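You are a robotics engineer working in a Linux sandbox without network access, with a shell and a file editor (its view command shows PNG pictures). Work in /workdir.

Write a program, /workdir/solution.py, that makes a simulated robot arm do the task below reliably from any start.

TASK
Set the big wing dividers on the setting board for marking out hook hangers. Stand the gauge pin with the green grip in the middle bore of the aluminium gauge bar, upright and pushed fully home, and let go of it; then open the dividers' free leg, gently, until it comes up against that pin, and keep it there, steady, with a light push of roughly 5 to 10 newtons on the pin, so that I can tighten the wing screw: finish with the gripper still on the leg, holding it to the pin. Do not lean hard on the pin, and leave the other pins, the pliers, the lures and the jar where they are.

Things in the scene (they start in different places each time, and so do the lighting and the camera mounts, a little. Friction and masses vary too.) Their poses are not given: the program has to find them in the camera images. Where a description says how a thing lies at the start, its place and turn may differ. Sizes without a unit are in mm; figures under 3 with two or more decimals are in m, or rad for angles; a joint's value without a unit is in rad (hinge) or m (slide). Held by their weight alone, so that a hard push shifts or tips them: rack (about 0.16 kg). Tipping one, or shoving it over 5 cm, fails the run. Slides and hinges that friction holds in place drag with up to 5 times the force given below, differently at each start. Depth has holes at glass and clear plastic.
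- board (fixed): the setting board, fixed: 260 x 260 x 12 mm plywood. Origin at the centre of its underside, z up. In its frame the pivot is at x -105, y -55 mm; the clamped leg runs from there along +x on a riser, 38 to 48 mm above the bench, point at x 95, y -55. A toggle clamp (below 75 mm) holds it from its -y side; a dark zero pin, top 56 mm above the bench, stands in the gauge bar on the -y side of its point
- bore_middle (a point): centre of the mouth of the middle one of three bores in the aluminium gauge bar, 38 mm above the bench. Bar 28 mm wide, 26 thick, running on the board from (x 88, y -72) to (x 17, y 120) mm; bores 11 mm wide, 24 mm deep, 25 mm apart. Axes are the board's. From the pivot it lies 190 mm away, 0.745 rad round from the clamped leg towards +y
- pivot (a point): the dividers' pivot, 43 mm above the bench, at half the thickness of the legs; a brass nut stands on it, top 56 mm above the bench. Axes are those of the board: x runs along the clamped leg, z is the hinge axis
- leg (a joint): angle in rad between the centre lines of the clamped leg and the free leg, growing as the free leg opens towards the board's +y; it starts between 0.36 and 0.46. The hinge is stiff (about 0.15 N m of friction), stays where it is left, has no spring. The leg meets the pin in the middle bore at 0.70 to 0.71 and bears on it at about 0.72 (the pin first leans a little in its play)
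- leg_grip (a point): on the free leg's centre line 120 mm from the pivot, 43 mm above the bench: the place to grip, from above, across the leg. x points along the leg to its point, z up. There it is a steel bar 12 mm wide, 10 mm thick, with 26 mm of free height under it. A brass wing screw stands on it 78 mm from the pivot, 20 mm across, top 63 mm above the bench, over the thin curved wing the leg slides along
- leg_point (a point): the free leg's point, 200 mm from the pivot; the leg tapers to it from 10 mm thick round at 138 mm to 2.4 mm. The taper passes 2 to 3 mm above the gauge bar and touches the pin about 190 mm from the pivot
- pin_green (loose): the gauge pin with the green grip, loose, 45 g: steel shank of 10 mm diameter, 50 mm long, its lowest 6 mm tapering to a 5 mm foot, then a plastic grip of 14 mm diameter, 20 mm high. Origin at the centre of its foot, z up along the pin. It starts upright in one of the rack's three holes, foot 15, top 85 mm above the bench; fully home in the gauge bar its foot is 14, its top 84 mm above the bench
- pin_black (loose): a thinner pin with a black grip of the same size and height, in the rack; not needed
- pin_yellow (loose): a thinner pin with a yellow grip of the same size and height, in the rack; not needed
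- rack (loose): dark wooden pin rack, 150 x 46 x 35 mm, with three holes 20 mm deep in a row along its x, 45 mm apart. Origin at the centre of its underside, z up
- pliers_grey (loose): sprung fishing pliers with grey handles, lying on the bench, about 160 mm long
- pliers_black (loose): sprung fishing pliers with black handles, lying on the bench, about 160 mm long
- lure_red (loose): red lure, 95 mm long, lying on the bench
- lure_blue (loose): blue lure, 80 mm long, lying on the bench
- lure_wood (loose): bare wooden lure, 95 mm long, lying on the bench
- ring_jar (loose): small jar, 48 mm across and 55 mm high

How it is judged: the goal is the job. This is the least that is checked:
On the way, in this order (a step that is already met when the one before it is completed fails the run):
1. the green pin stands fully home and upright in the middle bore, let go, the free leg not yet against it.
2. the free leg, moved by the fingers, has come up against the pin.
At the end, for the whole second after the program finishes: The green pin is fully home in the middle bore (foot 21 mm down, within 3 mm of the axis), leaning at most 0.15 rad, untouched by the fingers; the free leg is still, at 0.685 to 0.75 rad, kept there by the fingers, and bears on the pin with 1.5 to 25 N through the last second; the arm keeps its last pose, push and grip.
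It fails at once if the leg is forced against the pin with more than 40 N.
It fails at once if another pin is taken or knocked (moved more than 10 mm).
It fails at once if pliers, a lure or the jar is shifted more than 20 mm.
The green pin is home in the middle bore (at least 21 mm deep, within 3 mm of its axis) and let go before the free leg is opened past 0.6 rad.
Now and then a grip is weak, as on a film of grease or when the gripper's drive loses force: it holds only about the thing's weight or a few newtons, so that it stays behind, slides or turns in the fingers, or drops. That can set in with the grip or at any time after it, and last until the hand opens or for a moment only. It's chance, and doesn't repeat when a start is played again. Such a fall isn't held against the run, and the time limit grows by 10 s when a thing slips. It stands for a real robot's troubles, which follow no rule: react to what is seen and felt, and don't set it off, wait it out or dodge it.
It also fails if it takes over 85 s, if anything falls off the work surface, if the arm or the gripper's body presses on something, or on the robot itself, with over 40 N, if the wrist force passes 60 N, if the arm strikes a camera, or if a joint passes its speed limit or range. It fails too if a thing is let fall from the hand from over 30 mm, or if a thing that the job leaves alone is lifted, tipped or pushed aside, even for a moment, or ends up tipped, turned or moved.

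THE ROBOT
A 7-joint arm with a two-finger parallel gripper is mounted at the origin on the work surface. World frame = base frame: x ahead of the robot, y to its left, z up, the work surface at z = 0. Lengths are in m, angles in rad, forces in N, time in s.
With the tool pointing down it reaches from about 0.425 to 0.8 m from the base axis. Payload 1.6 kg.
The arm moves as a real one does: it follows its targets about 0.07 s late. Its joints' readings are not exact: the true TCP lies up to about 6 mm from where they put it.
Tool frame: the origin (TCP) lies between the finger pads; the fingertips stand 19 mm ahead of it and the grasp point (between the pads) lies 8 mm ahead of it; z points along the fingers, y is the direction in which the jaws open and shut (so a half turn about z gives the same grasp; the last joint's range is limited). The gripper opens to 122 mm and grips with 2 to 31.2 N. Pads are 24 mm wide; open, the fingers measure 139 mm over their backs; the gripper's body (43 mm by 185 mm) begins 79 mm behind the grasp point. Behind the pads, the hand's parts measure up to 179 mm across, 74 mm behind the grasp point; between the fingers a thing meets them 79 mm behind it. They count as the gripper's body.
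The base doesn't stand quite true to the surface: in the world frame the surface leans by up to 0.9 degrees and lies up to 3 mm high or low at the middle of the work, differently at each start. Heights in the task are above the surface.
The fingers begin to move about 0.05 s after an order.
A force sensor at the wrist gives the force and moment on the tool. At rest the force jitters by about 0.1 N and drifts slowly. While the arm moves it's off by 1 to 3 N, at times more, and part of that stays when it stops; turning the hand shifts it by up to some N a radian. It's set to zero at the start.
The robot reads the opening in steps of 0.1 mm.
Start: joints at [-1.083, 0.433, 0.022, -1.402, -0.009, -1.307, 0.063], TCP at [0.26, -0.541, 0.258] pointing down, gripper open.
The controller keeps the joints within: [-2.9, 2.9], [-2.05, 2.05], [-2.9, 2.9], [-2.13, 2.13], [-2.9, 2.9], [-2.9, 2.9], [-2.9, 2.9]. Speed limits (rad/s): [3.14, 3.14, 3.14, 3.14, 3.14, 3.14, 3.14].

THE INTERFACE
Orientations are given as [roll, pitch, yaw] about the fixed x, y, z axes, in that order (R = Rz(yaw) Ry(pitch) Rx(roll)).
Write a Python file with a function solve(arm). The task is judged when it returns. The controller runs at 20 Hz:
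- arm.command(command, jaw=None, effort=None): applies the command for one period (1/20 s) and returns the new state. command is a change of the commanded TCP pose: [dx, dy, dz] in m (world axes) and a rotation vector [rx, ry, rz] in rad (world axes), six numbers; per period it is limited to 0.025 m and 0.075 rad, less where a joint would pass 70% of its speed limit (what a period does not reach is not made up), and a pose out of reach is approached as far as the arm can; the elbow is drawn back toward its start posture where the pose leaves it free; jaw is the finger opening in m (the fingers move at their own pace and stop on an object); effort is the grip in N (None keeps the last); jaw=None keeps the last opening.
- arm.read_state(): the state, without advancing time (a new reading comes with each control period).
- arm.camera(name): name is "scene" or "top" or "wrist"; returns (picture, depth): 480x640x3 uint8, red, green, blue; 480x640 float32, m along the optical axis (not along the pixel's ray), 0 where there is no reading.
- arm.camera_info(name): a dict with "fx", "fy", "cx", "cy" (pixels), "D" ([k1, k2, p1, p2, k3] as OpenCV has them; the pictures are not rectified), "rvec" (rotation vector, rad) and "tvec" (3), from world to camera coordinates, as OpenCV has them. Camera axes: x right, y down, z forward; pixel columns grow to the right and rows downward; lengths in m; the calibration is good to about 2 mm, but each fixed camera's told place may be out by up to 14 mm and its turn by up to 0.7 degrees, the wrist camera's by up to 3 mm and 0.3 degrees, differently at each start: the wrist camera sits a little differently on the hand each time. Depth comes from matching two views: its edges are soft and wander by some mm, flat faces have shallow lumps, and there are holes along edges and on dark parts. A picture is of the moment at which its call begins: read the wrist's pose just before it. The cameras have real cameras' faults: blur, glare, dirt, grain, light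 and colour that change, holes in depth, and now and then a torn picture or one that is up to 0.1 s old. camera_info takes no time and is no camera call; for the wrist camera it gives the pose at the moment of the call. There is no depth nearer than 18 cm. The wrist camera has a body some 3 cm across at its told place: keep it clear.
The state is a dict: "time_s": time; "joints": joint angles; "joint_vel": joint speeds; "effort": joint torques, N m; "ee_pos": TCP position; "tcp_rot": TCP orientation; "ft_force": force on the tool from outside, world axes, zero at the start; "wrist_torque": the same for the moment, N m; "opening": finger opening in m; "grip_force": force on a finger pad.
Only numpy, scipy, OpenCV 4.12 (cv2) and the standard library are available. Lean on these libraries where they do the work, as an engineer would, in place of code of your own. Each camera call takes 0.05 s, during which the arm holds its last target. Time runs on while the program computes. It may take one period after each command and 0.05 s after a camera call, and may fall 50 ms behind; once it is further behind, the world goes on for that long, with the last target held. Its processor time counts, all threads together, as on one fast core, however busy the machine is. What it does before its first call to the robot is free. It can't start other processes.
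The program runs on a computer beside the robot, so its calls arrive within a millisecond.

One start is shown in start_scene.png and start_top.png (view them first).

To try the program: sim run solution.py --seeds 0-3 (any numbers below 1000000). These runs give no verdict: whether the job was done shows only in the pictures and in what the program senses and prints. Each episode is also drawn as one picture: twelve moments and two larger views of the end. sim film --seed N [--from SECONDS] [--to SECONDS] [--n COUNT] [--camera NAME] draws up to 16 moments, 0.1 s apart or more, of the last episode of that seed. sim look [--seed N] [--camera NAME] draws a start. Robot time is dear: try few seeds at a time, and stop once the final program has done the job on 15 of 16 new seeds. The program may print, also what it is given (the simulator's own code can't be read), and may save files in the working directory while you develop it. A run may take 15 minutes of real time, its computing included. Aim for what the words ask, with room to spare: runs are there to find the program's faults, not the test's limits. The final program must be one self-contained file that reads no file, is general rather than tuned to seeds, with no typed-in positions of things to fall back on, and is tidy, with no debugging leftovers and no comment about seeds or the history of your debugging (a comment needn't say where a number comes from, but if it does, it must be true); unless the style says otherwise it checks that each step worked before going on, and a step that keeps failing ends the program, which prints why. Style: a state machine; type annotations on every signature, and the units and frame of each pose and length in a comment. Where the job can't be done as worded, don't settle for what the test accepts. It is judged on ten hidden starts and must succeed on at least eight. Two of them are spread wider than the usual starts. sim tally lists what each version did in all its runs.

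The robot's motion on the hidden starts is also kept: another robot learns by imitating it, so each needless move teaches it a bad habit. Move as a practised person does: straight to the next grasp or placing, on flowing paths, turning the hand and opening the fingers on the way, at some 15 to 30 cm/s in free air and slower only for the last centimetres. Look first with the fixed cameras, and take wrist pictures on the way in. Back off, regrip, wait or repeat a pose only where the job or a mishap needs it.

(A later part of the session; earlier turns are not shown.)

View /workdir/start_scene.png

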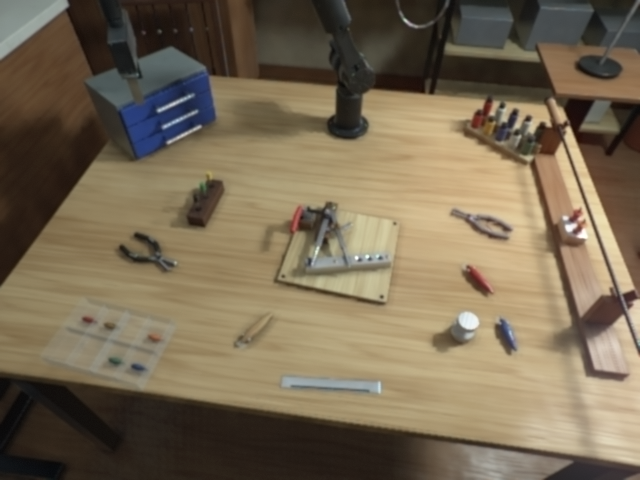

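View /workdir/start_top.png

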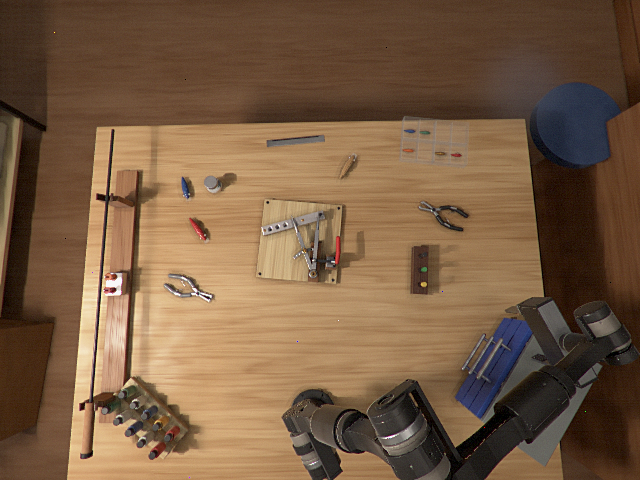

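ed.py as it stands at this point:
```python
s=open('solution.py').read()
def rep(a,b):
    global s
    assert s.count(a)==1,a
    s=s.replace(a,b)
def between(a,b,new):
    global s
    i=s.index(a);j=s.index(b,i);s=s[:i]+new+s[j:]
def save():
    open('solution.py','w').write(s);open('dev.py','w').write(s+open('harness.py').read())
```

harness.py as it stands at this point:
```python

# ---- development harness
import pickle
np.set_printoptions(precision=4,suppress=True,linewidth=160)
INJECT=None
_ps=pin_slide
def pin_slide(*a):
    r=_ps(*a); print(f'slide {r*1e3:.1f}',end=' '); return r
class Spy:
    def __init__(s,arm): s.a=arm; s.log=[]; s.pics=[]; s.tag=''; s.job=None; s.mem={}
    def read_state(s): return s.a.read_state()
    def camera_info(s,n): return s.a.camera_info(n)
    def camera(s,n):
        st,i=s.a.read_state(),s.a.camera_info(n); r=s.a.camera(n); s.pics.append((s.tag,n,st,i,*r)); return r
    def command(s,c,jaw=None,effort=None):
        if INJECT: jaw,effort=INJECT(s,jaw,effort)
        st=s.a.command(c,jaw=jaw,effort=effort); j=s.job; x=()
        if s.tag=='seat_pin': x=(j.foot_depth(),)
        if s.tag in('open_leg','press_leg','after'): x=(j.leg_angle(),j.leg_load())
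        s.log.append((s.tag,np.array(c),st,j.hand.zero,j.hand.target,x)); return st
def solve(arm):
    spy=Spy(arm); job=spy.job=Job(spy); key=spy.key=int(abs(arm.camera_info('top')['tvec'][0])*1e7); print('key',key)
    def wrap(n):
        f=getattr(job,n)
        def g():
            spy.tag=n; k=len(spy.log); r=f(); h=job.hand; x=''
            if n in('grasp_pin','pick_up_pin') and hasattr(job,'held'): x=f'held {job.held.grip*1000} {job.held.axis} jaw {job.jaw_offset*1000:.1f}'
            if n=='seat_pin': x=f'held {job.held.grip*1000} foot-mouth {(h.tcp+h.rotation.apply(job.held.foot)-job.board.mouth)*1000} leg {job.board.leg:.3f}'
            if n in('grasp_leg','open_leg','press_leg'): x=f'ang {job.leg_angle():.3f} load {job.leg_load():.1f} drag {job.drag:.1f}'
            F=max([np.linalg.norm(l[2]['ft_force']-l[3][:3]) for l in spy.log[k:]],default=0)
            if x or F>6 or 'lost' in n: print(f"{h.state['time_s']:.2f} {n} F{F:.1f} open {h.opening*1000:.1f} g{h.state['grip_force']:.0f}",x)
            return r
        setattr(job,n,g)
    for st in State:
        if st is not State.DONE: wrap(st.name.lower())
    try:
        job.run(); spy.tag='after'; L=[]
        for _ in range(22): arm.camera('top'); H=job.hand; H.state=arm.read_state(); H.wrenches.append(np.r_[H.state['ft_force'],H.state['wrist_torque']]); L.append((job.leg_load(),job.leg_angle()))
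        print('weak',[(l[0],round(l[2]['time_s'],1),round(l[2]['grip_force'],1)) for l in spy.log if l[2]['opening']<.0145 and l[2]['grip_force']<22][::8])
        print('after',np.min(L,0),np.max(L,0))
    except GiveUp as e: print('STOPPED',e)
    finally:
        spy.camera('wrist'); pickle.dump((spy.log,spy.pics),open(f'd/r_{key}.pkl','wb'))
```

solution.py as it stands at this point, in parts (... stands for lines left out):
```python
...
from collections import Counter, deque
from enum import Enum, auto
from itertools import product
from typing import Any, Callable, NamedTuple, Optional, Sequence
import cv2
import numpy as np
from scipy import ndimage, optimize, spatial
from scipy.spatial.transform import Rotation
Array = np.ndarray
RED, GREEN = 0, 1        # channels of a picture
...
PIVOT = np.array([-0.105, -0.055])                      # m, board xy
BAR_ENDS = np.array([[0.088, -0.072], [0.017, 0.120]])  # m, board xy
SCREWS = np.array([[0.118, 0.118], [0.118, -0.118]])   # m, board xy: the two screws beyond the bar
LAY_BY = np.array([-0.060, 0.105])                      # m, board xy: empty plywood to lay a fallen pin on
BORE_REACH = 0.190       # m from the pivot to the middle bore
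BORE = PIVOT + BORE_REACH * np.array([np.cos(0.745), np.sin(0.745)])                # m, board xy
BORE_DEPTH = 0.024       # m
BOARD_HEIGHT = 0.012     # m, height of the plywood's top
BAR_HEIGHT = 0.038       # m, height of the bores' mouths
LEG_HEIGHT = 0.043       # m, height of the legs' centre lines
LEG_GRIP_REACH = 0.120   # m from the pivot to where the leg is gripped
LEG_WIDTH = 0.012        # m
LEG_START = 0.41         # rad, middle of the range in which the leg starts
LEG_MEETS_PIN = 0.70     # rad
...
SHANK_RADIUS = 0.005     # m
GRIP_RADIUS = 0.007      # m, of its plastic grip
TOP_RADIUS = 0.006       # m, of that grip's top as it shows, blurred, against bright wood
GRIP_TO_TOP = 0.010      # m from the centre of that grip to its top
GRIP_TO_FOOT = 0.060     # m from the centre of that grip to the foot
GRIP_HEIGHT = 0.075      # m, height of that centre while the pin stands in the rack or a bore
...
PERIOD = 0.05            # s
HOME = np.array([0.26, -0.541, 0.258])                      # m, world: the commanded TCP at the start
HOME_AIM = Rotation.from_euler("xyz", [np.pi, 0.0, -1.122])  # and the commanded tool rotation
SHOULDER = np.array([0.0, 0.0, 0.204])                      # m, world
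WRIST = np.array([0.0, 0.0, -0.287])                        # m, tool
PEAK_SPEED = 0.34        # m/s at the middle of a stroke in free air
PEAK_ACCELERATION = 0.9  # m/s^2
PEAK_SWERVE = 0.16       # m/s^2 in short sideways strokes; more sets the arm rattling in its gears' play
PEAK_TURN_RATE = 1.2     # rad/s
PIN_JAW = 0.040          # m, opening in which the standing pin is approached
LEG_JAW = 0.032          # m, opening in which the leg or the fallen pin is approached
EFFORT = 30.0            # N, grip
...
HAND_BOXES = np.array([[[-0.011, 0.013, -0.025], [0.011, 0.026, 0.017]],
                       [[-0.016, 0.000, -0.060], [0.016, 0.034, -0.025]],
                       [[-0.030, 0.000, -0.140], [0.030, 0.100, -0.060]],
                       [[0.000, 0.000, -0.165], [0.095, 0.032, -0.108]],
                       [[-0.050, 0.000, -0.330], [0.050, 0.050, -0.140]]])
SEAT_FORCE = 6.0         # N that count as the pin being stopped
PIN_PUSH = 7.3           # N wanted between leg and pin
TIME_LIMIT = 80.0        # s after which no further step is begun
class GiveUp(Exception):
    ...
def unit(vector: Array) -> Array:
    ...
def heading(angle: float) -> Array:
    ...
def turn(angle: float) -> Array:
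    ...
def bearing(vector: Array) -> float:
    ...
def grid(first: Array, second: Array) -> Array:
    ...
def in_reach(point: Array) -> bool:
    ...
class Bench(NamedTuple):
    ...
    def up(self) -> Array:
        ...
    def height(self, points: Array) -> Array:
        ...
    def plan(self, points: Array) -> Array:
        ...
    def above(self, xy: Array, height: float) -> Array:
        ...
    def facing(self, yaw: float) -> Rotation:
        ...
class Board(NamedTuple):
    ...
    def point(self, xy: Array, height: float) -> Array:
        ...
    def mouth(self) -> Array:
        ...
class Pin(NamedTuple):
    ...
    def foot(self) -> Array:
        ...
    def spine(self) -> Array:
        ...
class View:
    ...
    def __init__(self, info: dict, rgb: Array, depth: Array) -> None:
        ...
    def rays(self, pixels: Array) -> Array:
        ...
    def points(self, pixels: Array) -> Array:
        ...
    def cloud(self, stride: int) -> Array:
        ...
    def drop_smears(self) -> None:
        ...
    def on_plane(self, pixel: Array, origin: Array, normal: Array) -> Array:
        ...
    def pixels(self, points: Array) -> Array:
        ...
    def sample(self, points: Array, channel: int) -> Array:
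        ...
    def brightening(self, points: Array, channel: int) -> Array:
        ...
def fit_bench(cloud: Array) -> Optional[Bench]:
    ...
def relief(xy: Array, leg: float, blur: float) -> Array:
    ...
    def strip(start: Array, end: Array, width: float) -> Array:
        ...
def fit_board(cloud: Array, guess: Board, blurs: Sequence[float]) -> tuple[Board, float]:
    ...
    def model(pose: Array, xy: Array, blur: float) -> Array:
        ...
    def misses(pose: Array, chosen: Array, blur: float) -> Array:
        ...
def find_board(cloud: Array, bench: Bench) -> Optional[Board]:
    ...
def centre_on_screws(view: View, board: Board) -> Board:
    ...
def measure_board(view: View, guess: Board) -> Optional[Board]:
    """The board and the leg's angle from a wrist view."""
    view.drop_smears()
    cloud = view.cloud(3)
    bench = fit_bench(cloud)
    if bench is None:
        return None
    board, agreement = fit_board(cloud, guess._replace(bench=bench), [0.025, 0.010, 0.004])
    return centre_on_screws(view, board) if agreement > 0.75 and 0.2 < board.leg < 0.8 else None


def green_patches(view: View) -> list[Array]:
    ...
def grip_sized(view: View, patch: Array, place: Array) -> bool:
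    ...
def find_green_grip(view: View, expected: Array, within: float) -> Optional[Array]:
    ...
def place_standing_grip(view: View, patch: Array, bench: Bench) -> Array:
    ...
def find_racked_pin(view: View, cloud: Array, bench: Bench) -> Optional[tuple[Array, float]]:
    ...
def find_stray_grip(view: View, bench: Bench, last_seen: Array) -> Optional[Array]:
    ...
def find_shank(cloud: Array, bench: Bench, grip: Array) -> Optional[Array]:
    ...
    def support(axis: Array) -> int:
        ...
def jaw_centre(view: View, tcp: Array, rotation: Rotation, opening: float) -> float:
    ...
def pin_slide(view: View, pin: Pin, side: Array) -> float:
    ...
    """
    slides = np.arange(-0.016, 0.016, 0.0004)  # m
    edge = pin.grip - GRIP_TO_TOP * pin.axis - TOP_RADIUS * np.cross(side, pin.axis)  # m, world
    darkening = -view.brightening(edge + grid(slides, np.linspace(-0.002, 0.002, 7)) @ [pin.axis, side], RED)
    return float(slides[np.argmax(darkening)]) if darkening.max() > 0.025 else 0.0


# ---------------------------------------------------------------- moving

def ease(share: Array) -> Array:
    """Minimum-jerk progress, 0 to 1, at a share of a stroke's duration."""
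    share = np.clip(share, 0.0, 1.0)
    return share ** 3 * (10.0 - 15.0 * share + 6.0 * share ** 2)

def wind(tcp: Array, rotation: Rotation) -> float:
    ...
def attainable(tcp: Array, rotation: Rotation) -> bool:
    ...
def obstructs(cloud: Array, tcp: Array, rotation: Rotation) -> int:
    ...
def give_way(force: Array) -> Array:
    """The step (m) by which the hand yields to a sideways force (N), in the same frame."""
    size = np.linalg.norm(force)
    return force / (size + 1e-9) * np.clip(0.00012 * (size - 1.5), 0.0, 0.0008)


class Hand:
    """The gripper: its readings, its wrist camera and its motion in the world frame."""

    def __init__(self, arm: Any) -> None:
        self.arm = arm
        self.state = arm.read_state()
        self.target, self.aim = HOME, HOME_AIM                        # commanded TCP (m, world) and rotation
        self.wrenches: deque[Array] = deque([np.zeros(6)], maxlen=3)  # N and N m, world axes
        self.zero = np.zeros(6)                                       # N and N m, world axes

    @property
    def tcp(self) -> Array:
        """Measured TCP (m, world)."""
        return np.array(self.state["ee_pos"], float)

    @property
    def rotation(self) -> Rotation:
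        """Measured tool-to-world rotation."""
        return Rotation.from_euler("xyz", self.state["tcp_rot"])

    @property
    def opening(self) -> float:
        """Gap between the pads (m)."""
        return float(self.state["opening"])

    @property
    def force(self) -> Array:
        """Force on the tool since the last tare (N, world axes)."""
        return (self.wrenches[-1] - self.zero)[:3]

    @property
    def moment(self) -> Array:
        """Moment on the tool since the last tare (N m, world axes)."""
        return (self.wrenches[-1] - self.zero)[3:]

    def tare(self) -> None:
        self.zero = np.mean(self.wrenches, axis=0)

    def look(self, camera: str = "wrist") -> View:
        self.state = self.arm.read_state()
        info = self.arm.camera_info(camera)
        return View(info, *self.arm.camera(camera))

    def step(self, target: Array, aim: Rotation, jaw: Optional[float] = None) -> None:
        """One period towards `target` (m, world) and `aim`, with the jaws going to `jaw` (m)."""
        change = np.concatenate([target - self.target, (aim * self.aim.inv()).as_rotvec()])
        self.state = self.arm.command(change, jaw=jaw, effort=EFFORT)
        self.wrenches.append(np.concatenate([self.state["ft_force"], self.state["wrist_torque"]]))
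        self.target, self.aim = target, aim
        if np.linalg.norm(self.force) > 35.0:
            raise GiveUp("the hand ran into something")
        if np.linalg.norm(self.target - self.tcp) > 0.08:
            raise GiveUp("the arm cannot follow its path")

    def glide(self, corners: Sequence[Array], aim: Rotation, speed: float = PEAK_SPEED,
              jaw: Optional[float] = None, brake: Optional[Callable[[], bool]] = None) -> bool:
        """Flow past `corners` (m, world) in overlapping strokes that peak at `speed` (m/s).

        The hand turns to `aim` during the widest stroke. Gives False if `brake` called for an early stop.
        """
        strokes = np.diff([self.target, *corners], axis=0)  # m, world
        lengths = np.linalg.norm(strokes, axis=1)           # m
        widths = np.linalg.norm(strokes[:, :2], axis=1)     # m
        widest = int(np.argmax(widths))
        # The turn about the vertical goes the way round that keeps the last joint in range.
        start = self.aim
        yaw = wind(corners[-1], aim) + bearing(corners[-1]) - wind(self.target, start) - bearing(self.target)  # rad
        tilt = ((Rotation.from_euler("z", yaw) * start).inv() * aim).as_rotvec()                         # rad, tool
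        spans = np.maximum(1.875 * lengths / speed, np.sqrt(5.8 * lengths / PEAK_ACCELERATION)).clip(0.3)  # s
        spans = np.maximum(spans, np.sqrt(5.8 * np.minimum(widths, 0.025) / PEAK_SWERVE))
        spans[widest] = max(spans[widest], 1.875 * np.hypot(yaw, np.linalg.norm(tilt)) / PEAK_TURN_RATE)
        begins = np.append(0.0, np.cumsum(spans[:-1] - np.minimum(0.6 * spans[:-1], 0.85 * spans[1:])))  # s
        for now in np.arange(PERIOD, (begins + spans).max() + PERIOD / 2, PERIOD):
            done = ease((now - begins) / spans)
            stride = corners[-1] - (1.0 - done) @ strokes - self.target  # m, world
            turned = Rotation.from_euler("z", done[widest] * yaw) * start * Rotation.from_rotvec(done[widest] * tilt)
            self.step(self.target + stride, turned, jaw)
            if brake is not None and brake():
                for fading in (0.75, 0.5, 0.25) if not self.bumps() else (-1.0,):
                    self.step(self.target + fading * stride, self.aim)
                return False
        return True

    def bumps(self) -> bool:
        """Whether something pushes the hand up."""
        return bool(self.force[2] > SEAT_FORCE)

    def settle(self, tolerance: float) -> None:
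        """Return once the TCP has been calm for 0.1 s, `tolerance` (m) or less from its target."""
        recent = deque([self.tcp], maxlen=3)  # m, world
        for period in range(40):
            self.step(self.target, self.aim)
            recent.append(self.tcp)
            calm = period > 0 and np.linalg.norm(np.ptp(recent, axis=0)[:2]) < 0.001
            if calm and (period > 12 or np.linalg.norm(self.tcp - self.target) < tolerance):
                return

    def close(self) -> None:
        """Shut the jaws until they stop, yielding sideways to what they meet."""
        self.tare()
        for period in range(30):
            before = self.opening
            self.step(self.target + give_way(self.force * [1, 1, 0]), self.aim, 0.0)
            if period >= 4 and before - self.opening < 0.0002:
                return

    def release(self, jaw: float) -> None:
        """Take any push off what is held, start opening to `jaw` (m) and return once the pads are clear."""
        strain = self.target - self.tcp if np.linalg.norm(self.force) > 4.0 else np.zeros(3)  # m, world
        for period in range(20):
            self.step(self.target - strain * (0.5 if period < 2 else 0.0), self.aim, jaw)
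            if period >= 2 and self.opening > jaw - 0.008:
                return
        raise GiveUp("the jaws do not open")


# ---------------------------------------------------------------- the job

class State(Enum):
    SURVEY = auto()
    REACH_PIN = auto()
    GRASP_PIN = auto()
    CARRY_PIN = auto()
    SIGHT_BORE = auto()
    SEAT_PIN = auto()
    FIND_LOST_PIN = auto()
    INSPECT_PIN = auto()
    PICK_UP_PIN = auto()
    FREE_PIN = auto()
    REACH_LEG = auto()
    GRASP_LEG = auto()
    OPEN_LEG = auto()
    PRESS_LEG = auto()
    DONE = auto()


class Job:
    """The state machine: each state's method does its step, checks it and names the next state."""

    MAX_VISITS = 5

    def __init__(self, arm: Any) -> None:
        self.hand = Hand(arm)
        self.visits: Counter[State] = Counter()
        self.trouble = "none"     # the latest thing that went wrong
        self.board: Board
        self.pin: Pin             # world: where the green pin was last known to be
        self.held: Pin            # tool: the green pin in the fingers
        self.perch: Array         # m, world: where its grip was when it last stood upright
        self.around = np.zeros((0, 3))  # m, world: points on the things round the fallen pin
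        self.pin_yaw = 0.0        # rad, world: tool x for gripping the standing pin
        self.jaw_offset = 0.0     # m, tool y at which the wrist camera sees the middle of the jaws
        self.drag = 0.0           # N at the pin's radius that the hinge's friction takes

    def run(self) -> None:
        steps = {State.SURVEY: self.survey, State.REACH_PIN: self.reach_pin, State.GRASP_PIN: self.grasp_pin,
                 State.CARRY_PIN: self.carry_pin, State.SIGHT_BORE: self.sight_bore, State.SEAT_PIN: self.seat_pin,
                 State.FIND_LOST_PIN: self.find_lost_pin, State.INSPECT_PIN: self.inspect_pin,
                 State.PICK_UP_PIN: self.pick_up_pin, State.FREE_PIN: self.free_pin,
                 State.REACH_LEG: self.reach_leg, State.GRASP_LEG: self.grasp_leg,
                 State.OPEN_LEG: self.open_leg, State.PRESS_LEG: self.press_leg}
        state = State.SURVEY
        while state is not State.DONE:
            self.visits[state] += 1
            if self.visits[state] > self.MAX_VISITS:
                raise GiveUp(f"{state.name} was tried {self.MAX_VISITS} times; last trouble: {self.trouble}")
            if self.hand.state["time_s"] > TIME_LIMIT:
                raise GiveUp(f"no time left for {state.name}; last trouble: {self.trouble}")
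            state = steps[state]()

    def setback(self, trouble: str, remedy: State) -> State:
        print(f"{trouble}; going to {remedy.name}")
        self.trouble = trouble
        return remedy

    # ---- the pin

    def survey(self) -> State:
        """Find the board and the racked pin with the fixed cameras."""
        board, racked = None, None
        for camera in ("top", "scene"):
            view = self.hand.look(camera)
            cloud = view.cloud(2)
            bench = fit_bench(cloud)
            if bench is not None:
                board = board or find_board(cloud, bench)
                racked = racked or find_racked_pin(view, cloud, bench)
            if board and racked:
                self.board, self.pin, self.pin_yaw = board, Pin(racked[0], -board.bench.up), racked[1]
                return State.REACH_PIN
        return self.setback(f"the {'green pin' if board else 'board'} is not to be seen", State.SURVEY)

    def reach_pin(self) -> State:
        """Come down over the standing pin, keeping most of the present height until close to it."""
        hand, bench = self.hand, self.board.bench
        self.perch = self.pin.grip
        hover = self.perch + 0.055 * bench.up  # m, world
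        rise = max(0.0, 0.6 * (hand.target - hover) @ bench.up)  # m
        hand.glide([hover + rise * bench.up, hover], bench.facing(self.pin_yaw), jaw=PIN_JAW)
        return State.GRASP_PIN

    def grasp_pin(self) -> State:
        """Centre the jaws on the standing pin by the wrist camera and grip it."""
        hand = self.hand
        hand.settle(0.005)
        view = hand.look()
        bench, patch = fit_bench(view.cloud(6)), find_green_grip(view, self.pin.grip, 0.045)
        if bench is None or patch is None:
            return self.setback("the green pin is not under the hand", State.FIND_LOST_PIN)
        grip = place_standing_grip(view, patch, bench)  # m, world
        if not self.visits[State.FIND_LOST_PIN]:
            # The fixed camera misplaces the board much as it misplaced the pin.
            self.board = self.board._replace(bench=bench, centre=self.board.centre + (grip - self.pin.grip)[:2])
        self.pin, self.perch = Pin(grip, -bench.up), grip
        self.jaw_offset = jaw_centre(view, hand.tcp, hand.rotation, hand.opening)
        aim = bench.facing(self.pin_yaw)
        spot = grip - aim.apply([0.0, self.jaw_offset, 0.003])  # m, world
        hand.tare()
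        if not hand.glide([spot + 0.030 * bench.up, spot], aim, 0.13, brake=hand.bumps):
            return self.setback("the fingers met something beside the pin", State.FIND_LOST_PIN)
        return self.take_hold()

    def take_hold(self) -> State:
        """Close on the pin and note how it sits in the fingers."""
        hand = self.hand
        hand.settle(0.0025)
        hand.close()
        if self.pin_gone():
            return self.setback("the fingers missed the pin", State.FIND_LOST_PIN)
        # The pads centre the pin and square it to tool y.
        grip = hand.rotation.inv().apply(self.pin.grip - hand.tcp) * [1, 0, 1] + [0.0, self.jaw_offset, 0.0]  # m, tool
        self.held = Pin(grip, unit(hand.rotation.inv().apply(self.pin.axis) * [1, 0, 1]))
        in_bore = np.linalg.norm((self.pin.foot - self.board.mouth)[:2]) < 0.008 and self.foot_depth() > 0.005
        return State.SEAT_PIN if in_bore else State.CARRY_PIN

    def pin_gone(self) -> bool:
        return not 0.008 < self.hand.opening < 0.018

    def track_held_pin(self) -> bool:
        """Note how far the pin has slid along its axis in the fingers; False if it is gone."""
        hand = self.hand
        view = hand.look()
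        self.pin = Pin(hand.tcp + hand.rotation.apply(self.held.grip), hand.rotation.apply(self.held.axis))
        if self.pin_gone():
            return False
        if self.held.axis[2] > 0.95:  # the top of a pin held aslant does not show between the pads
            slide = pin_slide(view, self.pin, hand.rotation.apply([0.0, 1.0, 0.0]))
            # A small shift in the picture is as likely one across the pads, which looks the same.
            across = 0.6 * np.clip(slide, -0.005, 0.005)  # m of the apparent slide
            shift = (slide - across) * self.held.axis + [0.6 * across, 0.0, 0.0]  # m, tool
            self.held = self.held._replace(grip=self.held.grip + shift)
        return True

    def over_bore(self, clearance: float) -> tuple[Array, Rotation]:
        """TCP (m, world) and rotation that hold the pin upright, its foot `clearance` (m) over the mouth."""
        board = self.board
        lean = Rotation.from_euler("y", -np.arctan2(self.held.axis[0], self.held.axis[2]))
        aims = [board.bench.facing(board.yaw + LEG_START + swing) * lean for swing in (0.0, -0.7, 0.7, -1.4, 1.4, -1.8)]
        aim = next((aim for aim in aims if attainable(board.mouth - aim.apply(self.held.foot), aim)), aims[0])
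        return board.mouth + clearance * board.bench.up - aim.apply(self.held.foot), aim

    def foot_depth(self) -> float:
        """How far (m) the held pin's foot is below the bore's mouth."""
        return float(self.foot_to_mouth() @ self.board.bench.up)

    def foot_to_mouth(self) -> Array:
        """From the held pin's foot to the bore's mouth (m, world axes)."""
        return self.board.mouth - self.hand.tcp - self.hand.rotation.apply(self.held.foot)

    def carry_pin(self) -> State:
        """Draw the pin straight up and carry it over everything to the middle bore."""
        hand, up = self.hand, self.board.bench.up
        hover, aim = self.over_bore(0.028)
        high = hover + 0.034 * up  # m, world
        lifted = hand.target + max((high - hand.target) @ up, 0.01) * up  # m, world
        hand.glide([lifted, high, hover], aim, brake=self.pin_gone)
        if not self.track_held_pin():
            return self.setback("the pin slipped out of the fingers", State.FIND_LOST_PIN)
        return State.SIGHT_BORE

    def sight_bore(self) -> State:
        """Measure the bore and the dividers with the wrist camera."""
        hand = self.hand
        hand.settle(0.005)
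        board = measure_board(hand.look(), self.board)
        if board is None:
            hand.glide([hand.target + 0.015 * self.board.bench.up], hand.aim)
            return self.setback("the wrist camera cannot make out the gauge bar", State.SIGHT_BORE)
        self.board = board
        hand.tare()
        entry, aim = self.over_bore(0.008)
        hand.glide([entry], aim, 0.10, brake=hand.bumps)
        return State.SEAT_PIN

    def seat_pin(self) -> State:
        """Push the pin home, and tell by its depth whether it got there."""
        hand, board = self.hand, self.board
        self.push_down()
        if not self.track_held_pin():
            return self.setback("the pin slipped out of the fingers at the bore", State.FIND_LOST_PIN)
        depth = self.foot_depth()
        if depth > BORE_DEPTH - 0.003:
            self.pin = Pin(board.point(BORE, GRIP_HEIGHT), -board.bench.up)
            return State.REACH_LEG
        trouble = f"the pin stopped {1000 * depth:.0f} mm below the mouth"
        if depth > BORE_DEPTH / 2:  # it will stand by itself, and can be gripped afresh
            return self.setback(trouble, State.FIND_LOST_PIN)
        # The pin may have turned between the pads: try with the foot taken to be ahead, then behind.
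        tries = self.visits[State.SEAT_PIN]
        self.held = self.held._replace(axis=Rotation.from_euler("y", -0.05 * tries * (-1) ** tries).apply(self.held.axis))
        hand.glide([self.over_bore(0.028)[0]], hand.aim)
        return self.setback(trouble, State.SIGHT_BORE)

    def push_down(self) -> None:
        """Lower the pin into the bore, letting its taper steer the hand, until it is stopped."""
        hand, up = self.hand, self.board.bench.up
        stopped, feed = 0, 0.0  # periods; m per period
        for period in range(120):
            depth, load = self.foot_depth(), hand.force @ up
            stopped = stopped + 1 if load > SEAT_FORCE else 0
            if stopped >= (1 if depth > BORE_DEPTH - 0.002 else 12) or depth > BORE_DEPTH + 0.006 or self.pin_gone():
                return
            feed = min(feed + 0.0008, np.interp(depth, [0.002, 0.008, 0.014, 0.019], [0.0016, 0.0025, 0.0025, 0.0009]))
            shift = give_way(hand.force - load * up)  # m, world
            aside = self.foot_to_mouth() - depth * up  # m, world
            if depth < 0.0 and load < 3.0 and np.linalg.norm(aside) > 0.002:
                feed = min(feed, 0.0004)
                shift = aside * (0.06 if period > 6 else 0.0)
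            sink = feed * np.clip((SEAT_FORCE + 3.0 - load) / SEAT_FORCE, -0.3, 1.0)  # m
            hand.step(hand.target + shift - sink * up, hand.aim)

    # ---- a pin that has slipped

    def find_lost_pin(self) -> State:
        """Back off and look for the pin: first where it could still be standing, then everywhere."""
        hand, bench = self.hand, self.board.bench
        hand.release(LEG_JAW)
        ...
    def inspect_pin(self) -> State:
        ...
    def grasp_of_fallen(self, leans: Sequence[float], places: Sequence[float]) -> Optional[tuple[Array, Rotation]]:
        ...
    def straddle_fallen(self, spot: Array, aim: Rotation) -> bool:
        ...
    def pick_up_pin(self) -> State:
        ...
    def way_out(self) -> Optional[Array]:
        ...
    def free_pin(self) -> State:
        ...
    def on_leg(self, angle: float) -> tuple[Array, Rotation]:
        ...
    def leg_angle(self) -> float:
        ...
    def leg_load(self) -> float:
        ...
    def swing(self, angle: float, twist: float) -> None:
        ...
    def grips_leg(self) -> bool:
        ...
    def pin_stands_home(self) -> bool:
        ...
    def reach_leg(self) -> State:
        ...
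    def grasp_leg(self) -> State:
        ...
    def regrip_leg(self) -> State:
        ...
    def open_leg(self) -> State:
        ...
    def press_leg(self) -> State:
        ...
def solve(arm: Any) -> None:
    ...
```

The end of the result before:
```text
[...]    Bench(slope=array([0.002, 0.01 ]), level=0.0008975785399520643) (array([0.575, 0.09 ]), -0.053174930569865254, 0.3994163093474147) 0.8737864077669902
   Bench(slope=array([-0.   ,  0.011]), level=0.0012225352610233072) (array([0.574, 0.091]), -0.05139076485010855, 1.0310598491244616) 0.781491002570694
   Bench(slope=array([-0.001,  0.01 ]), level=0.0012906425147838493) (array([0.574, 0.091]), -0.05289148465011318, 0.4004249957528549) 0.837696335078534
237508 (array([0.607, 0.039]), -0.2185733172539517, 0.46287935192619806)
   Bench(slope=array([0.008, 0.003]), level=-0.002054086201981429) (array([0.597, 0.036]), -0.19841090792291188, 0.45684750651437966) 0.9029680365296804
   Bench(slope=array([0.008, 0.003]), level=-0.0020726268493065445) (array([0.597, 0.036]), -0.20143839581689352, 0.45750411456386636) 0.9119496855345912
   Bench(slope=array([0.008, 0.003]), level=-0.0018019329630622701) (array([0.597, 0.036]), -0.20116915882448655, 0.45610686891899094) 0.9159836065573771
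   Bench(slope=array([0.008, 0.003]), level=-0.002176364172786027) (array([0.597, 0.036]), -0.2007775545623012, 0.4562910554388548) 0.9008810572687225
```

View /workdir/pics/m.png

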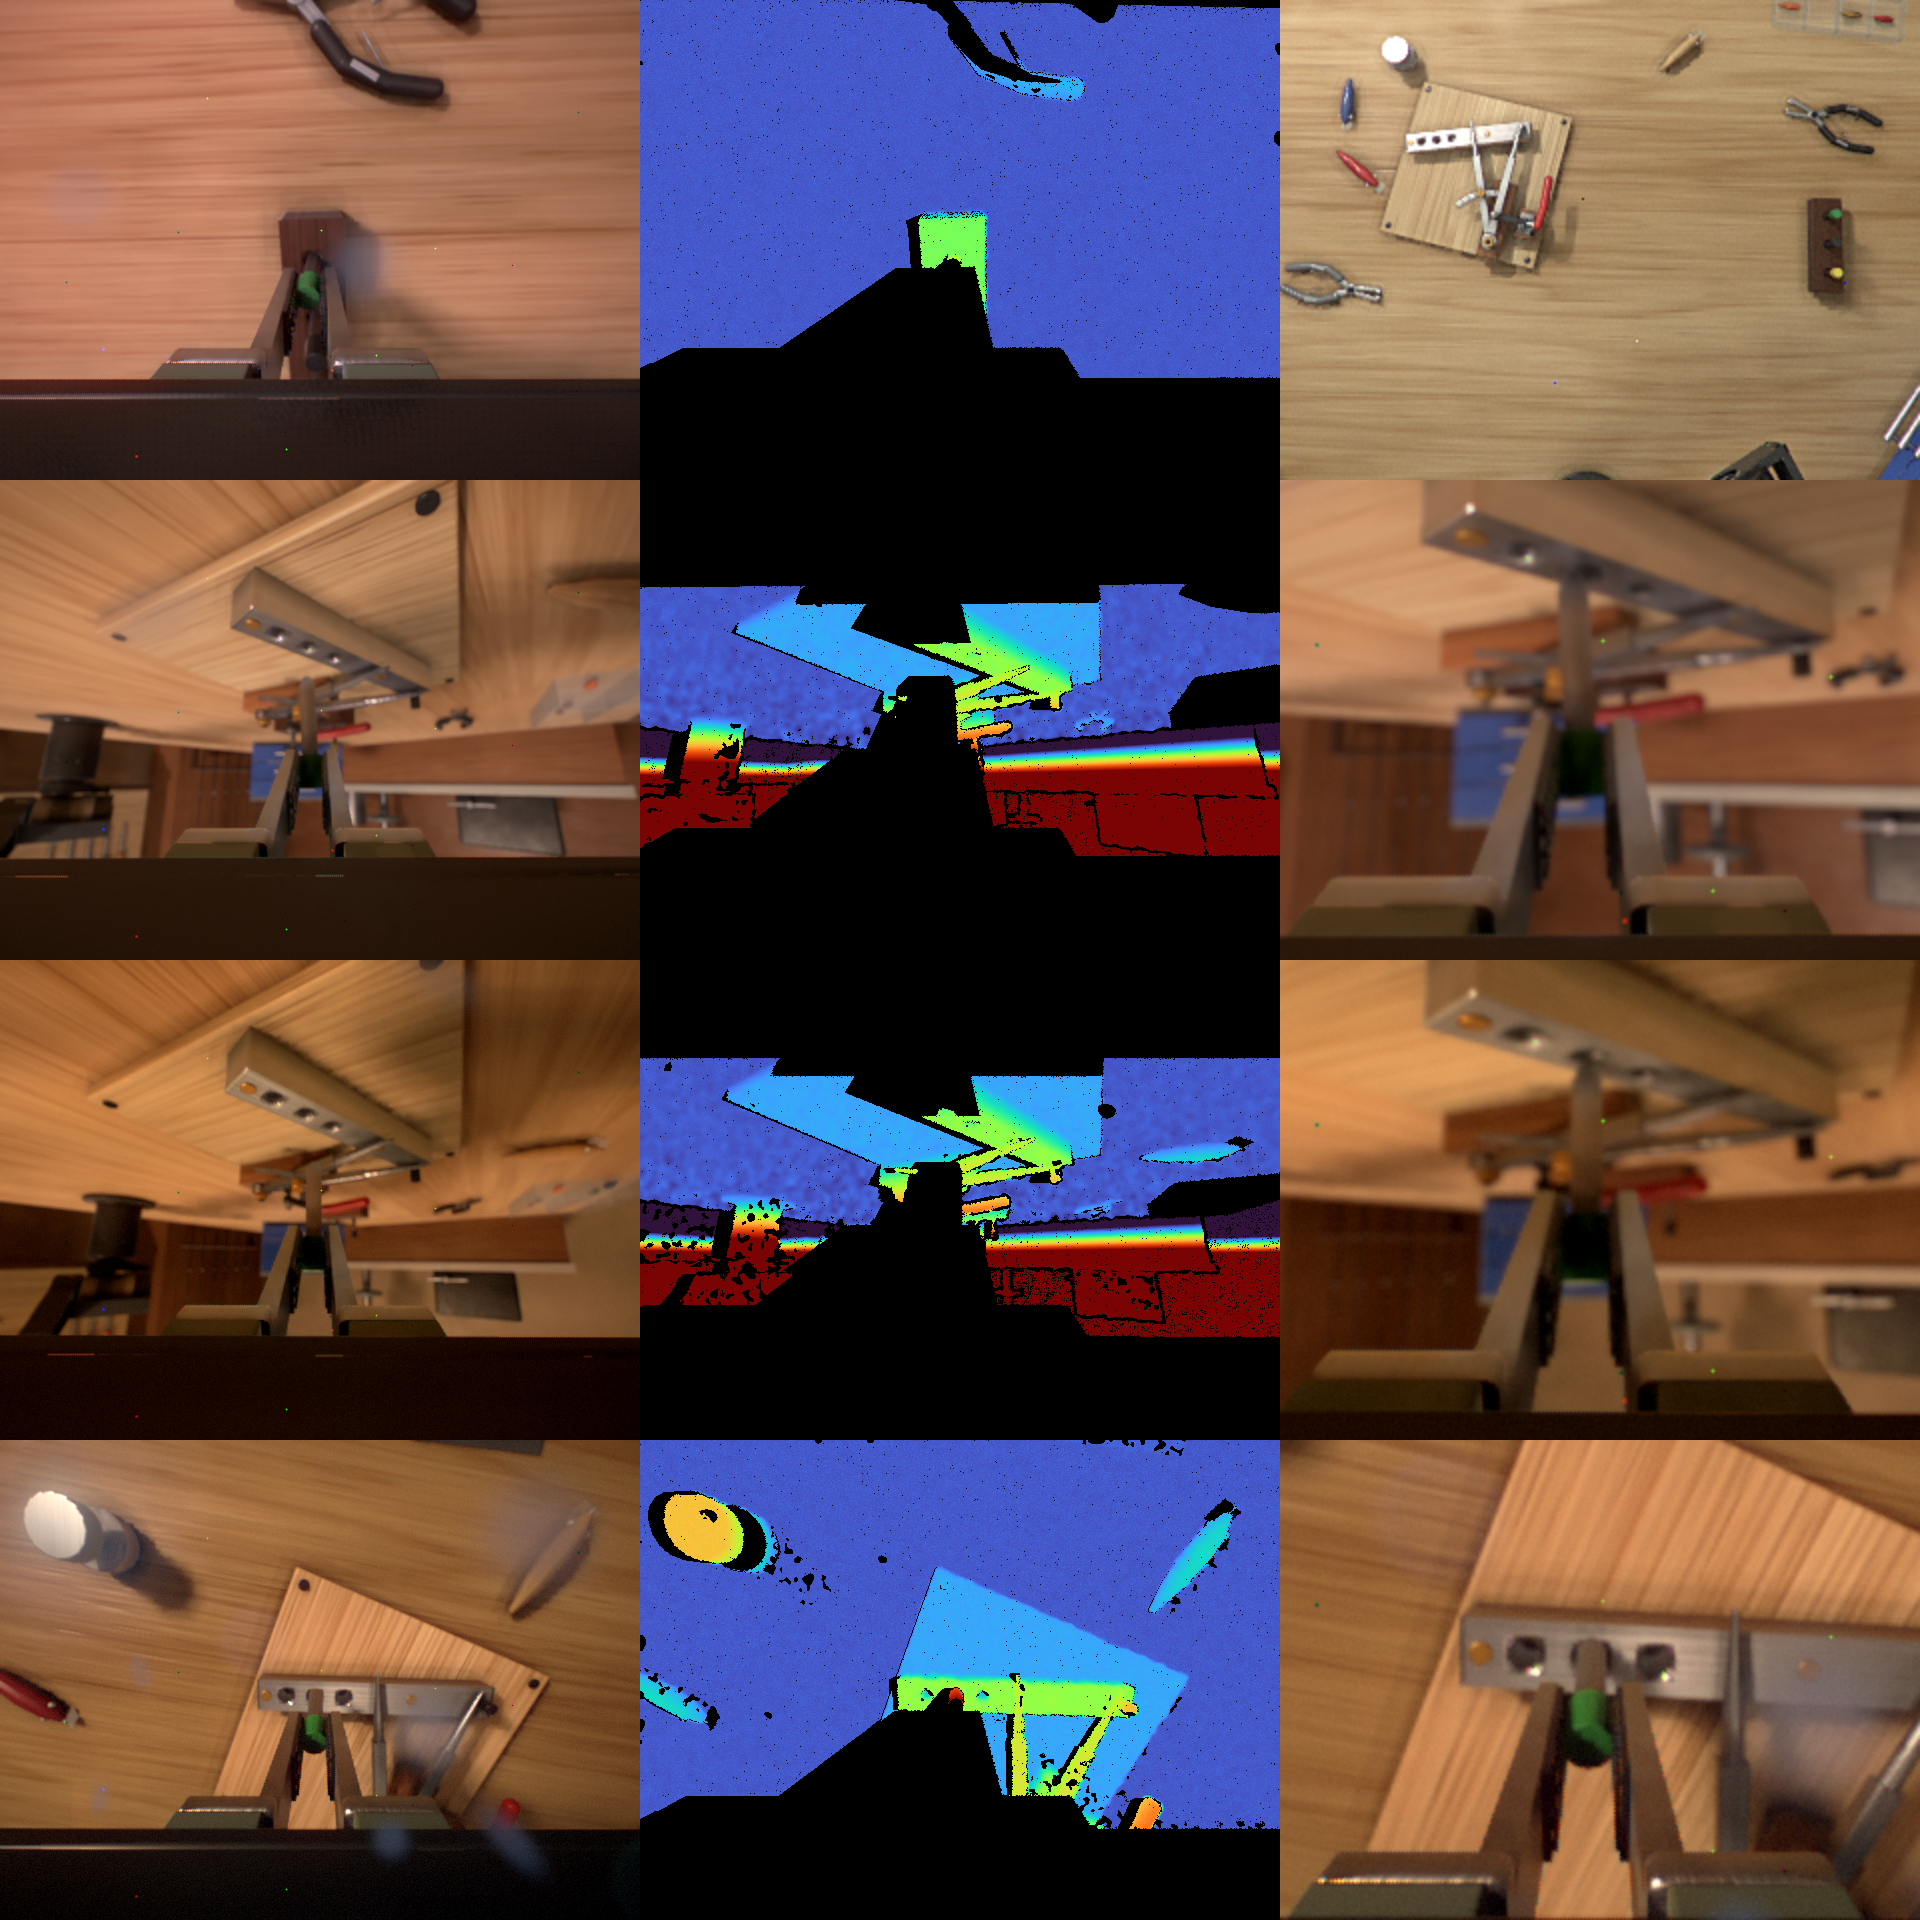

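```bash
cd /workdir; cat > v11.py <<'E'
from solution import *
import pickle,glob
np.set_printoptions(precision=1,suppress=True,linewidth=170,floatmode='fixed')
for k,hx in ((205729,.45),(518380,1.24),(633540,.87),(110600,1.04),(137976,.4),(237508,1.0),(247388,1.3),(310281,1.5),(332704,1.5),(35848,1),(444500,2),(320143,1.6)):
    pics=pickle.load(open(f'd/r_{k}.pkl','rb'))[1];print(k,hx,end=' ')
    for p in [p for p in pics if p[0] in('carry_pin','sight_bore')][:4]:
        v=View(*p[3:]);s=p[2];v.drop_smears();L=Rotation.from_euler('xyz',s['tcp_rot']).inv().apply(v.cloud(1)-s['ee_pos'])*1e3
        L=L[(abs(L[:,0])<20)&(abs(L[:,1])<9)&(L[:,2]<62)]
        print('|',len(L),*( [np.percentile(L[:,0],[50,85]),np.percentile(L[:,2],[10,50,90])] if len(L) else []),end=' ')
    print()
E
python3 v11.py
```

```text
205729 0.45 | 67 [5.0 5.5] [39.2 42.7 49.0] | 74 [5.3 5.7] [38.9 42.8 49.7] 
518380 1.24 | 72 [6.4 7.1] [39.4 43.1 48.5] | 75 [6.3 6.7] [39.5 43.1 49.3] 
633540 0.87 | 85 [5.3 6.0] [38.2 43.0 49.9] | 73 [5.4 5.9] [38.5 43.3 49.9] 
110600 1.04 | 42 [4.8 5.3] [41.8 45.9 50.7] | 55 [5.0 5.6] [42.2 46.2 51.2] 
137976 0.4 | 83 [4.8 5.4] [39.3 45.9 50.6] | 95 [5.0 5.6] [39.0 44.3 49.2] 
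237508 1.0 | 0 | 92 [ 9.2 10.3] [41.6 47.3 52.5] | 111 [ 9.2 10.3] [42.6 48.3 53.9] | 113 [ 9.3 10.7] [42.6 47.7 53.4] 
247388 1.3 | 70 [5.5 6.2] [40.0 44.1 51.4] | 77 [5.3 6.0] [40.8 45.4 50.9] 
310281 1.5 | 75 [6.0 6.6] [39.5 44.1 49.4] | 81 [6.2 6.8] [39.3 43.4 49.2] 
332704 1.5 | 87 [6.1 6.6] [39.1 43.5 50.1] | 87 [5.9 6.6] [39.4 43.6 49.4] 
35848 1 | 54 [5.6 6.0] [40.5 43.6 50.5] | 59 [5.9 6.3] [40.5 44.0 50.0] 
444500 2 | 61 [7.3 7.8] [39.7 43.4 49.5] | 61 [7.3 7.8] [40.2 43.4 48.5] 
320143 1.6 | 76 [8.3 8.8] [41.5 45.8 51.8] | 73 [8.2 8.7] [41.1 44.4 50.5] | 68 [8.7 9.1] [40.4 43.7 48.9]
```

```bash
cd /workdir; python3 - <<'E'
from ed import *
rep('''# ---------------------------------------------------------------- moving''','''def pin_tilt(view: View, pin: Pin, side: Array) -> float:
    """How far (rad, about `side`, which is tool y in the world frame) the held pin is turned from `pin` (world).

    This goes by the lower part of the shank, where that is far enough from the camera to have depth.
    """
    column, row = view.pixels(pin.foot).astype(int).clip(40, 430)
    window = grid(np.arange(column - 20, column + 20), np.arange(row - 40, row + 40)).reshape(-1, 2)
    along, aside, ahead = np.array([pin.axis, side, np.cross(side, pin.axis)]) @ (view.points(window) - pin.grip).T  # m
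    shank = (along > 0.025) & (along < 0.055) & (np.abs(aside) < 0.008) & (np.abs(ahead) < 0.022)
    if shank.sum() < 20:
        return 0.0
    return float(np.arctan2(np.median(ahead[shank]) - 0.86 * SHANK_RADIUS, np.median(along[shank])))


# ---------------------------------------------------------------- moving''')
rep('''        hand.glide([lifted, high, hover], aim, brake=self.pin_gone)
''','''        arrived = hand.glide([lifted, high, hover], aim, brake=self.pin_gone)
''')
rep('''State.FIND_LOST_PIN)
        return State.SIGHT_BORE
''','''State.FIND_LOST_PIN)
        return State.SIGHT_BORE if arrived else self.setback("the grip faltered", State.CARRY_PIN)
''')
between('''        """Measure the bore and''',"        hand.tare()\n        entry",'''        """Measure bore, leg and the pin's tilt with the wrist camera, and bring the foot to the mouth."""
        hand = self.hand
        hand.settle(0.005)
        view = hand.look()
        board = measure_board(view, self.board)
        if board is None:
            hand.glide([hand.target + 0.015 * self.board.bench.up], hand.aim)
            return self.setback("the wrist camera cannot make out the gauge bar", State.SIGHT_BORE)
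        # From a slanted hand the leg is seen too flatly to be measured.
        self.board = board if self.held_straight() else board._replace(leg=self.board.leg)
        tilt = pin_tilt(view, self.held_in_world(), hand.rotation.apply([0.0, 1.0, 0.0]))
        self.held = self.held._replace(axis=Rotation.from_euler("y", tilt).apply(self.held.axis))
''')
rep("if agreement > 0.75 and 0.2 < board.leg < 0.8 else","if agreement > 0.72 else")
rep('''        self.pin = Pin(hand.tcp + hand.rotation.apply(self.held.grip), hand.rotation.apply(self.held.axis))
''','''        self.pin = self.held_in_world()
''')
rep("if self.held.axis[2] > 0.95:","if self.held_straight():")
rep("    def track_held_pin",'''    def held_straight(self) -> bool:
        return bool(self.held.axis[2] > 0.95)

    def held_in_world(self) -> Pin:
        """The held pin's pose in the world frame."""
        rotation = self.hand.rotation
        return Pin(self.hand.tcp + rotation.apply(self.held.grip), rotation.apply(self.held.axis))

    def track_held_pin''')
rep("self.board.mouth - self.hand.tcp - self.hand.rotation.apply(self.held.foot)","self.board.mouth - self.held_in_world().foot")
between("        # The pin may have turned between","        hand.glide([self.over_bore(0.028)","")
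rep('''        self.push_down()
''','''        self.push_down()
        if self.foot_depth() < 0.005 and not self.pin_gone() and self.feel_for_bore():
            self.push_down()
''')
rep("else 12) or","else 6) or")
rep("    # ---- a pin that has slipped",'''    def feel_for_bore(self) -> bool:
        """Slide a foot that has landed on the bar lightly round a spiral; True once it sinks in."""
        hand, up = self.hand, self.board.bench.up
        landed, before = self.foot_depth(), np.zeros(3)  # m; m, world axes
        for angle in np.arange(0.0, 7 * np.pi, 0.28):
            offset = np.append(0.00034 * angle * heading(angle), 0.0)  # m, world axes
            sink = np.clip(0.0002 * (4.0 - hand.force @ up), -0.001, 0.001)  # m
            hand.step(hand.target + offset - before - sink * up, hand.aim)
            before = offset
            if self.foot_depth() > landed + 0.003:
                return True
        return False

    # ---- a pin that has slipped''')
h=open('harness.py').read()
h=h.replace("x=f'held {job.held.grip*1000} foot-mouth","x=f'held {job.held.grip*1000} tilt {job.held.axis[0]:.3f} foot-mouth").replace("    for st in State:","    ff=job.feel_for_bore; job.feel_for_bore=lambda:(print('SPIRAL'),ff())[1]\n    for st in State:")
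open('harness.py','w').write(h)
save()
E
(cat dev.py inj.py; echo "DROP=24;WEAK=0") > dev2.py; sim run dev2.py --seeds 10,19; (cat dev.py inj.py; echo "DROP=1;WEAK=1")  > dev2.py; sim run dev2.py --seeds 15; (cat dev.py inj.py; echo "DROP=11;WEAK=0") > dev2.py; sim run dev2.py --seeds 18
```

```text
seed 10: ran (40.97 s, 0.27 s of it while the program computed)
  peaks (forces smoothed over 0.04 s; joint_speed as a share of its limit): {'wrist_N': 16.23, 'joint_speed': 0.54}
  printed:
    key 526624
    3.60 grasp_pin F1.9 open 13.1 g30 held [ 1.0259 -0.9     2.204 ] [0.0008 0.     1.    ] jaw -0.9
    the pin slipped out of the fingers; going to FIND_LOST_PIN
    5.65 find_lost_pin F1.1 open 32.0 g0 
    the fallen pin's grip is hemmed in; going to FREE_PIN
    7.30 pick_up_pin F0.0 open 32.0 g0 held [ 1.0259 -0.9     2.204 ] [0.0008 0.     1.    ] jaw -0.9
    18.23 find_lost_pin F2.7 open 32.0 g0 
    27.02 pick_up_pin F6.9 open 13.1 g33 held [-5.9611 -0.9    14.4549] [0.7111 0.     0.703 ] jaw -0.9
    30.57 carry_pin F8.4 open 13.1 g30 
    31.62 sight_bore F6.4 open 13.1 g30 
    32.92 seat_pin F6.1 open 13.1 g30 held [-5.9611 -0.9    14.4549] tilt 0.695 foot-mouth [ -1.1969  -1.1818 -23.2548] leg 0.423
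    34.97 reach_leg F6.5 open 32.0 g0 
    36.07 grasp_leg F2.4 open 11.9 g30 ang 0.397 load -0.9 drag 0.0
    37.52 open_leg F8.5 open 11.9 g30 ang 0.694 load 4.9 drag 2.2
    the leg is held against the pin with about 7.8 N
    38.52 press_leg F16.0 open 11.9 g30 ang 0.699 load 8.9 drag 2.2
    weak [('find_lost_pin', 5.2, 0.0)]
    after [9.0075 0.6986] [9.205 0.699]
seed 19: ran (48.5 s, 0.35 s of it while the program computed)
  peaks (forces smoothed over 0.04 s; joint_speed as a share of its limit): {'wrist_N': 15.93, 'joint_speed': 0.59}
  printed:
    key 326925
    3.41 grasp_pin F1.5 open 13.1 g30 held [ 1.1309 -0.7     2.1639] [ 0.0007 -0.      1.    ] jaw -0.7
    the pin slipped out of the fingers; going to FIND_LOST_PIN
    5.46 find_lost_pin F0.7 open 32.0 g0 
    the fallen pin's grip is hemmed in; going to FREE_PIN
    7.11 pick_up_pin F0.0 open 32.0 g0 held [ 1.1309 -0.7     2.1639] [ 0.0007 -0.      1.    ] jaw -0.7
    16.36 find_lost_pin F2.7 open 32.0 g0 
    24.30 pick_up_pin F2.2 open 13.1 g30 held [ 3.9845 -0.7    14.4006] [-0.7175  0.      0.6966] jaw -0.7
    SPIRAL
    the pin stopped -0 mm below the mouth; going to SIGHT_BORE
    34.30 seat_pin F9.0 open 13.0 g30 held [ 3.9845 -0.7    14.4006] tilt -0.717 foot-mouth [-2.7105  0.4523 23.8469] leg 0.398
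    SPIRAL
    39.85 seat_pin F10.4 open 12.8 g30 held [ 3.9845 -0.7    14.4006] tilt -0.717 foot-mouth [  1.725   -2.7757 -23.3384] leg 0.398
    41.90 reach_leg F10.0 open 32.0 g0 
    43.00 grasp_leg F1.8 open 11.9 g30 ang 0.393 load -0.6 drag 0.0
    44.65 open_leg F11.4 open 11.9 g30 ang 0.711 load 3.7 drag 1.1
    the leg is held against the pin with about 7.3 N
    46.05 press_leg F16.6 open 11.9 g30 ang 0.715 load 7.8 drag 1.1
    weak [('carry_pin', 3.6, 5.7)]
    after [7.7038 0.7156] [7.8906 0.7158]
seed 10 drawn, picture: /workdir/pics/film_35_10.png
seed 19 drawn, picture: /workdir/pics/film_35_19.png
2 run
seed 15: ran (21.5 s)
  peaks (forces smoothed over 0.04 s; joint_speed as a share of its limit): {'wrist_N': 9.08, 'joint_speed': 0.33}
  printed:
    key 194871
    3.25 grasp_pin F1.5 open 13.2 g30 held [ 0.2436 -2.      2.3088] [-0.0011 -0.      1.    ] jaw -2.0
    the pin slipped out of the fingers; going to FIND_LOST_PIN
    4.25 find_lost_pin F0.9 open 32.0 g0 
    5.85 grasp_pin F2.1 open 13.2 g30 held [ 0.3741 -1.      2.5415] [-0.0004 -0.      1.    ] jaw -1.0
    slide -2.0 slide -0.0 11.60 seat_pin F6.4 open 13.2 g30 held [-0.3456 -1.      1.7415] tilt 0.017 foot-mouth [ -0.1731   0.432  -23.3188] leg 0.412
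    12.95 reach_leg F7.8 open 32.0 g0 
    14.05 grasp_leg F2.0 open 11.9 g30 ang 0.414 load -0.3 drag 0.0
    the grip on the leg gave way; going to GRASP_LEG
    15.65 open_leg F6.4 open 27.4 g1 ang 0.771 load 0.5 drag 2.8
    16.80 grasp_leg F3.3 open 11.9 g30 ang 0.705 load -0.0 drag 2.8
    17.65 open_leg F4.2 open 12.0 g31 ang 0.712 load 5.4 drag 2.8
    the leg is held against the pin with about 7.8 N
    19.05 press_leg F8.9 open 12.3 g31 ang 0.717 load 9.2 drag 2.8
    weak [('open_leg', 14.1, 2.2), ('open_leg', 14.5, 2.1), ('open_leg', 14.9, 2.0), ('open_leg', 15.3, 2.0)]
    after [9.0654 0.7167] [9.2169 0.7172]
seed 15 drawn, picture: /workdir/pics/film_36_15.png
1 run
seed 18: ran (25.89 s, 0.14 s of it while the program computed)
  peaks (forces smoothed over 0.04 s; joint_speed as a share of its limit): {'wrist_N': 17.1, 'joint_speed': 0.71}
  printed:
    key 237508
    3.40 grasp_pin F1.2 open 13.1 g30 held [1.4637 1.2    1.8135] [0.0018 0.     1.    ] jaw 1.2
    the pin slipped out of the fingers; going to FIND_LOST_PIN
    4.85 find_lost_pin F0.7 open 32.0 g0 
    10.64 pick_up_pin F2.3 open 13.1 g30 held [ 3.5203  1.2    14.209 ] [-0.8914  0.      0.4532] jaw 1.2
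    13.84 carry_pin F6.5 open 13.1 g30 
    16.34 seat_pin F6.8 open 13.1 g30 held [ 3.5203  1.2    14.209 ] tilt -0.891 foot-mouth [  2.8941  -1.8441 -22.0404] leg 0.463
    18.84 reach_leg F6.7 open 32.0 g0 
    19.94 grasp_leg F5.2 open 11.9 g30 ang 0.453 load 0.4 drag 0.0
    21.34 open_leg F7.7 open 11.9 g30 ang 0.702 load 4.4 drag 1.6
    the leg is held against the pin with about 6.8 N
    23.44 press_leg F17.3 open 11.9 g30 ang 0.705 load 7.6 drag 1.6
    weak [('carry_pin', 3.6, 7.1)]
    after [7.5089 0.7048] [7.6196 0.7052]
seed 18 drawn, picture: /workdir/pics/film_37_18.png
1 run
```

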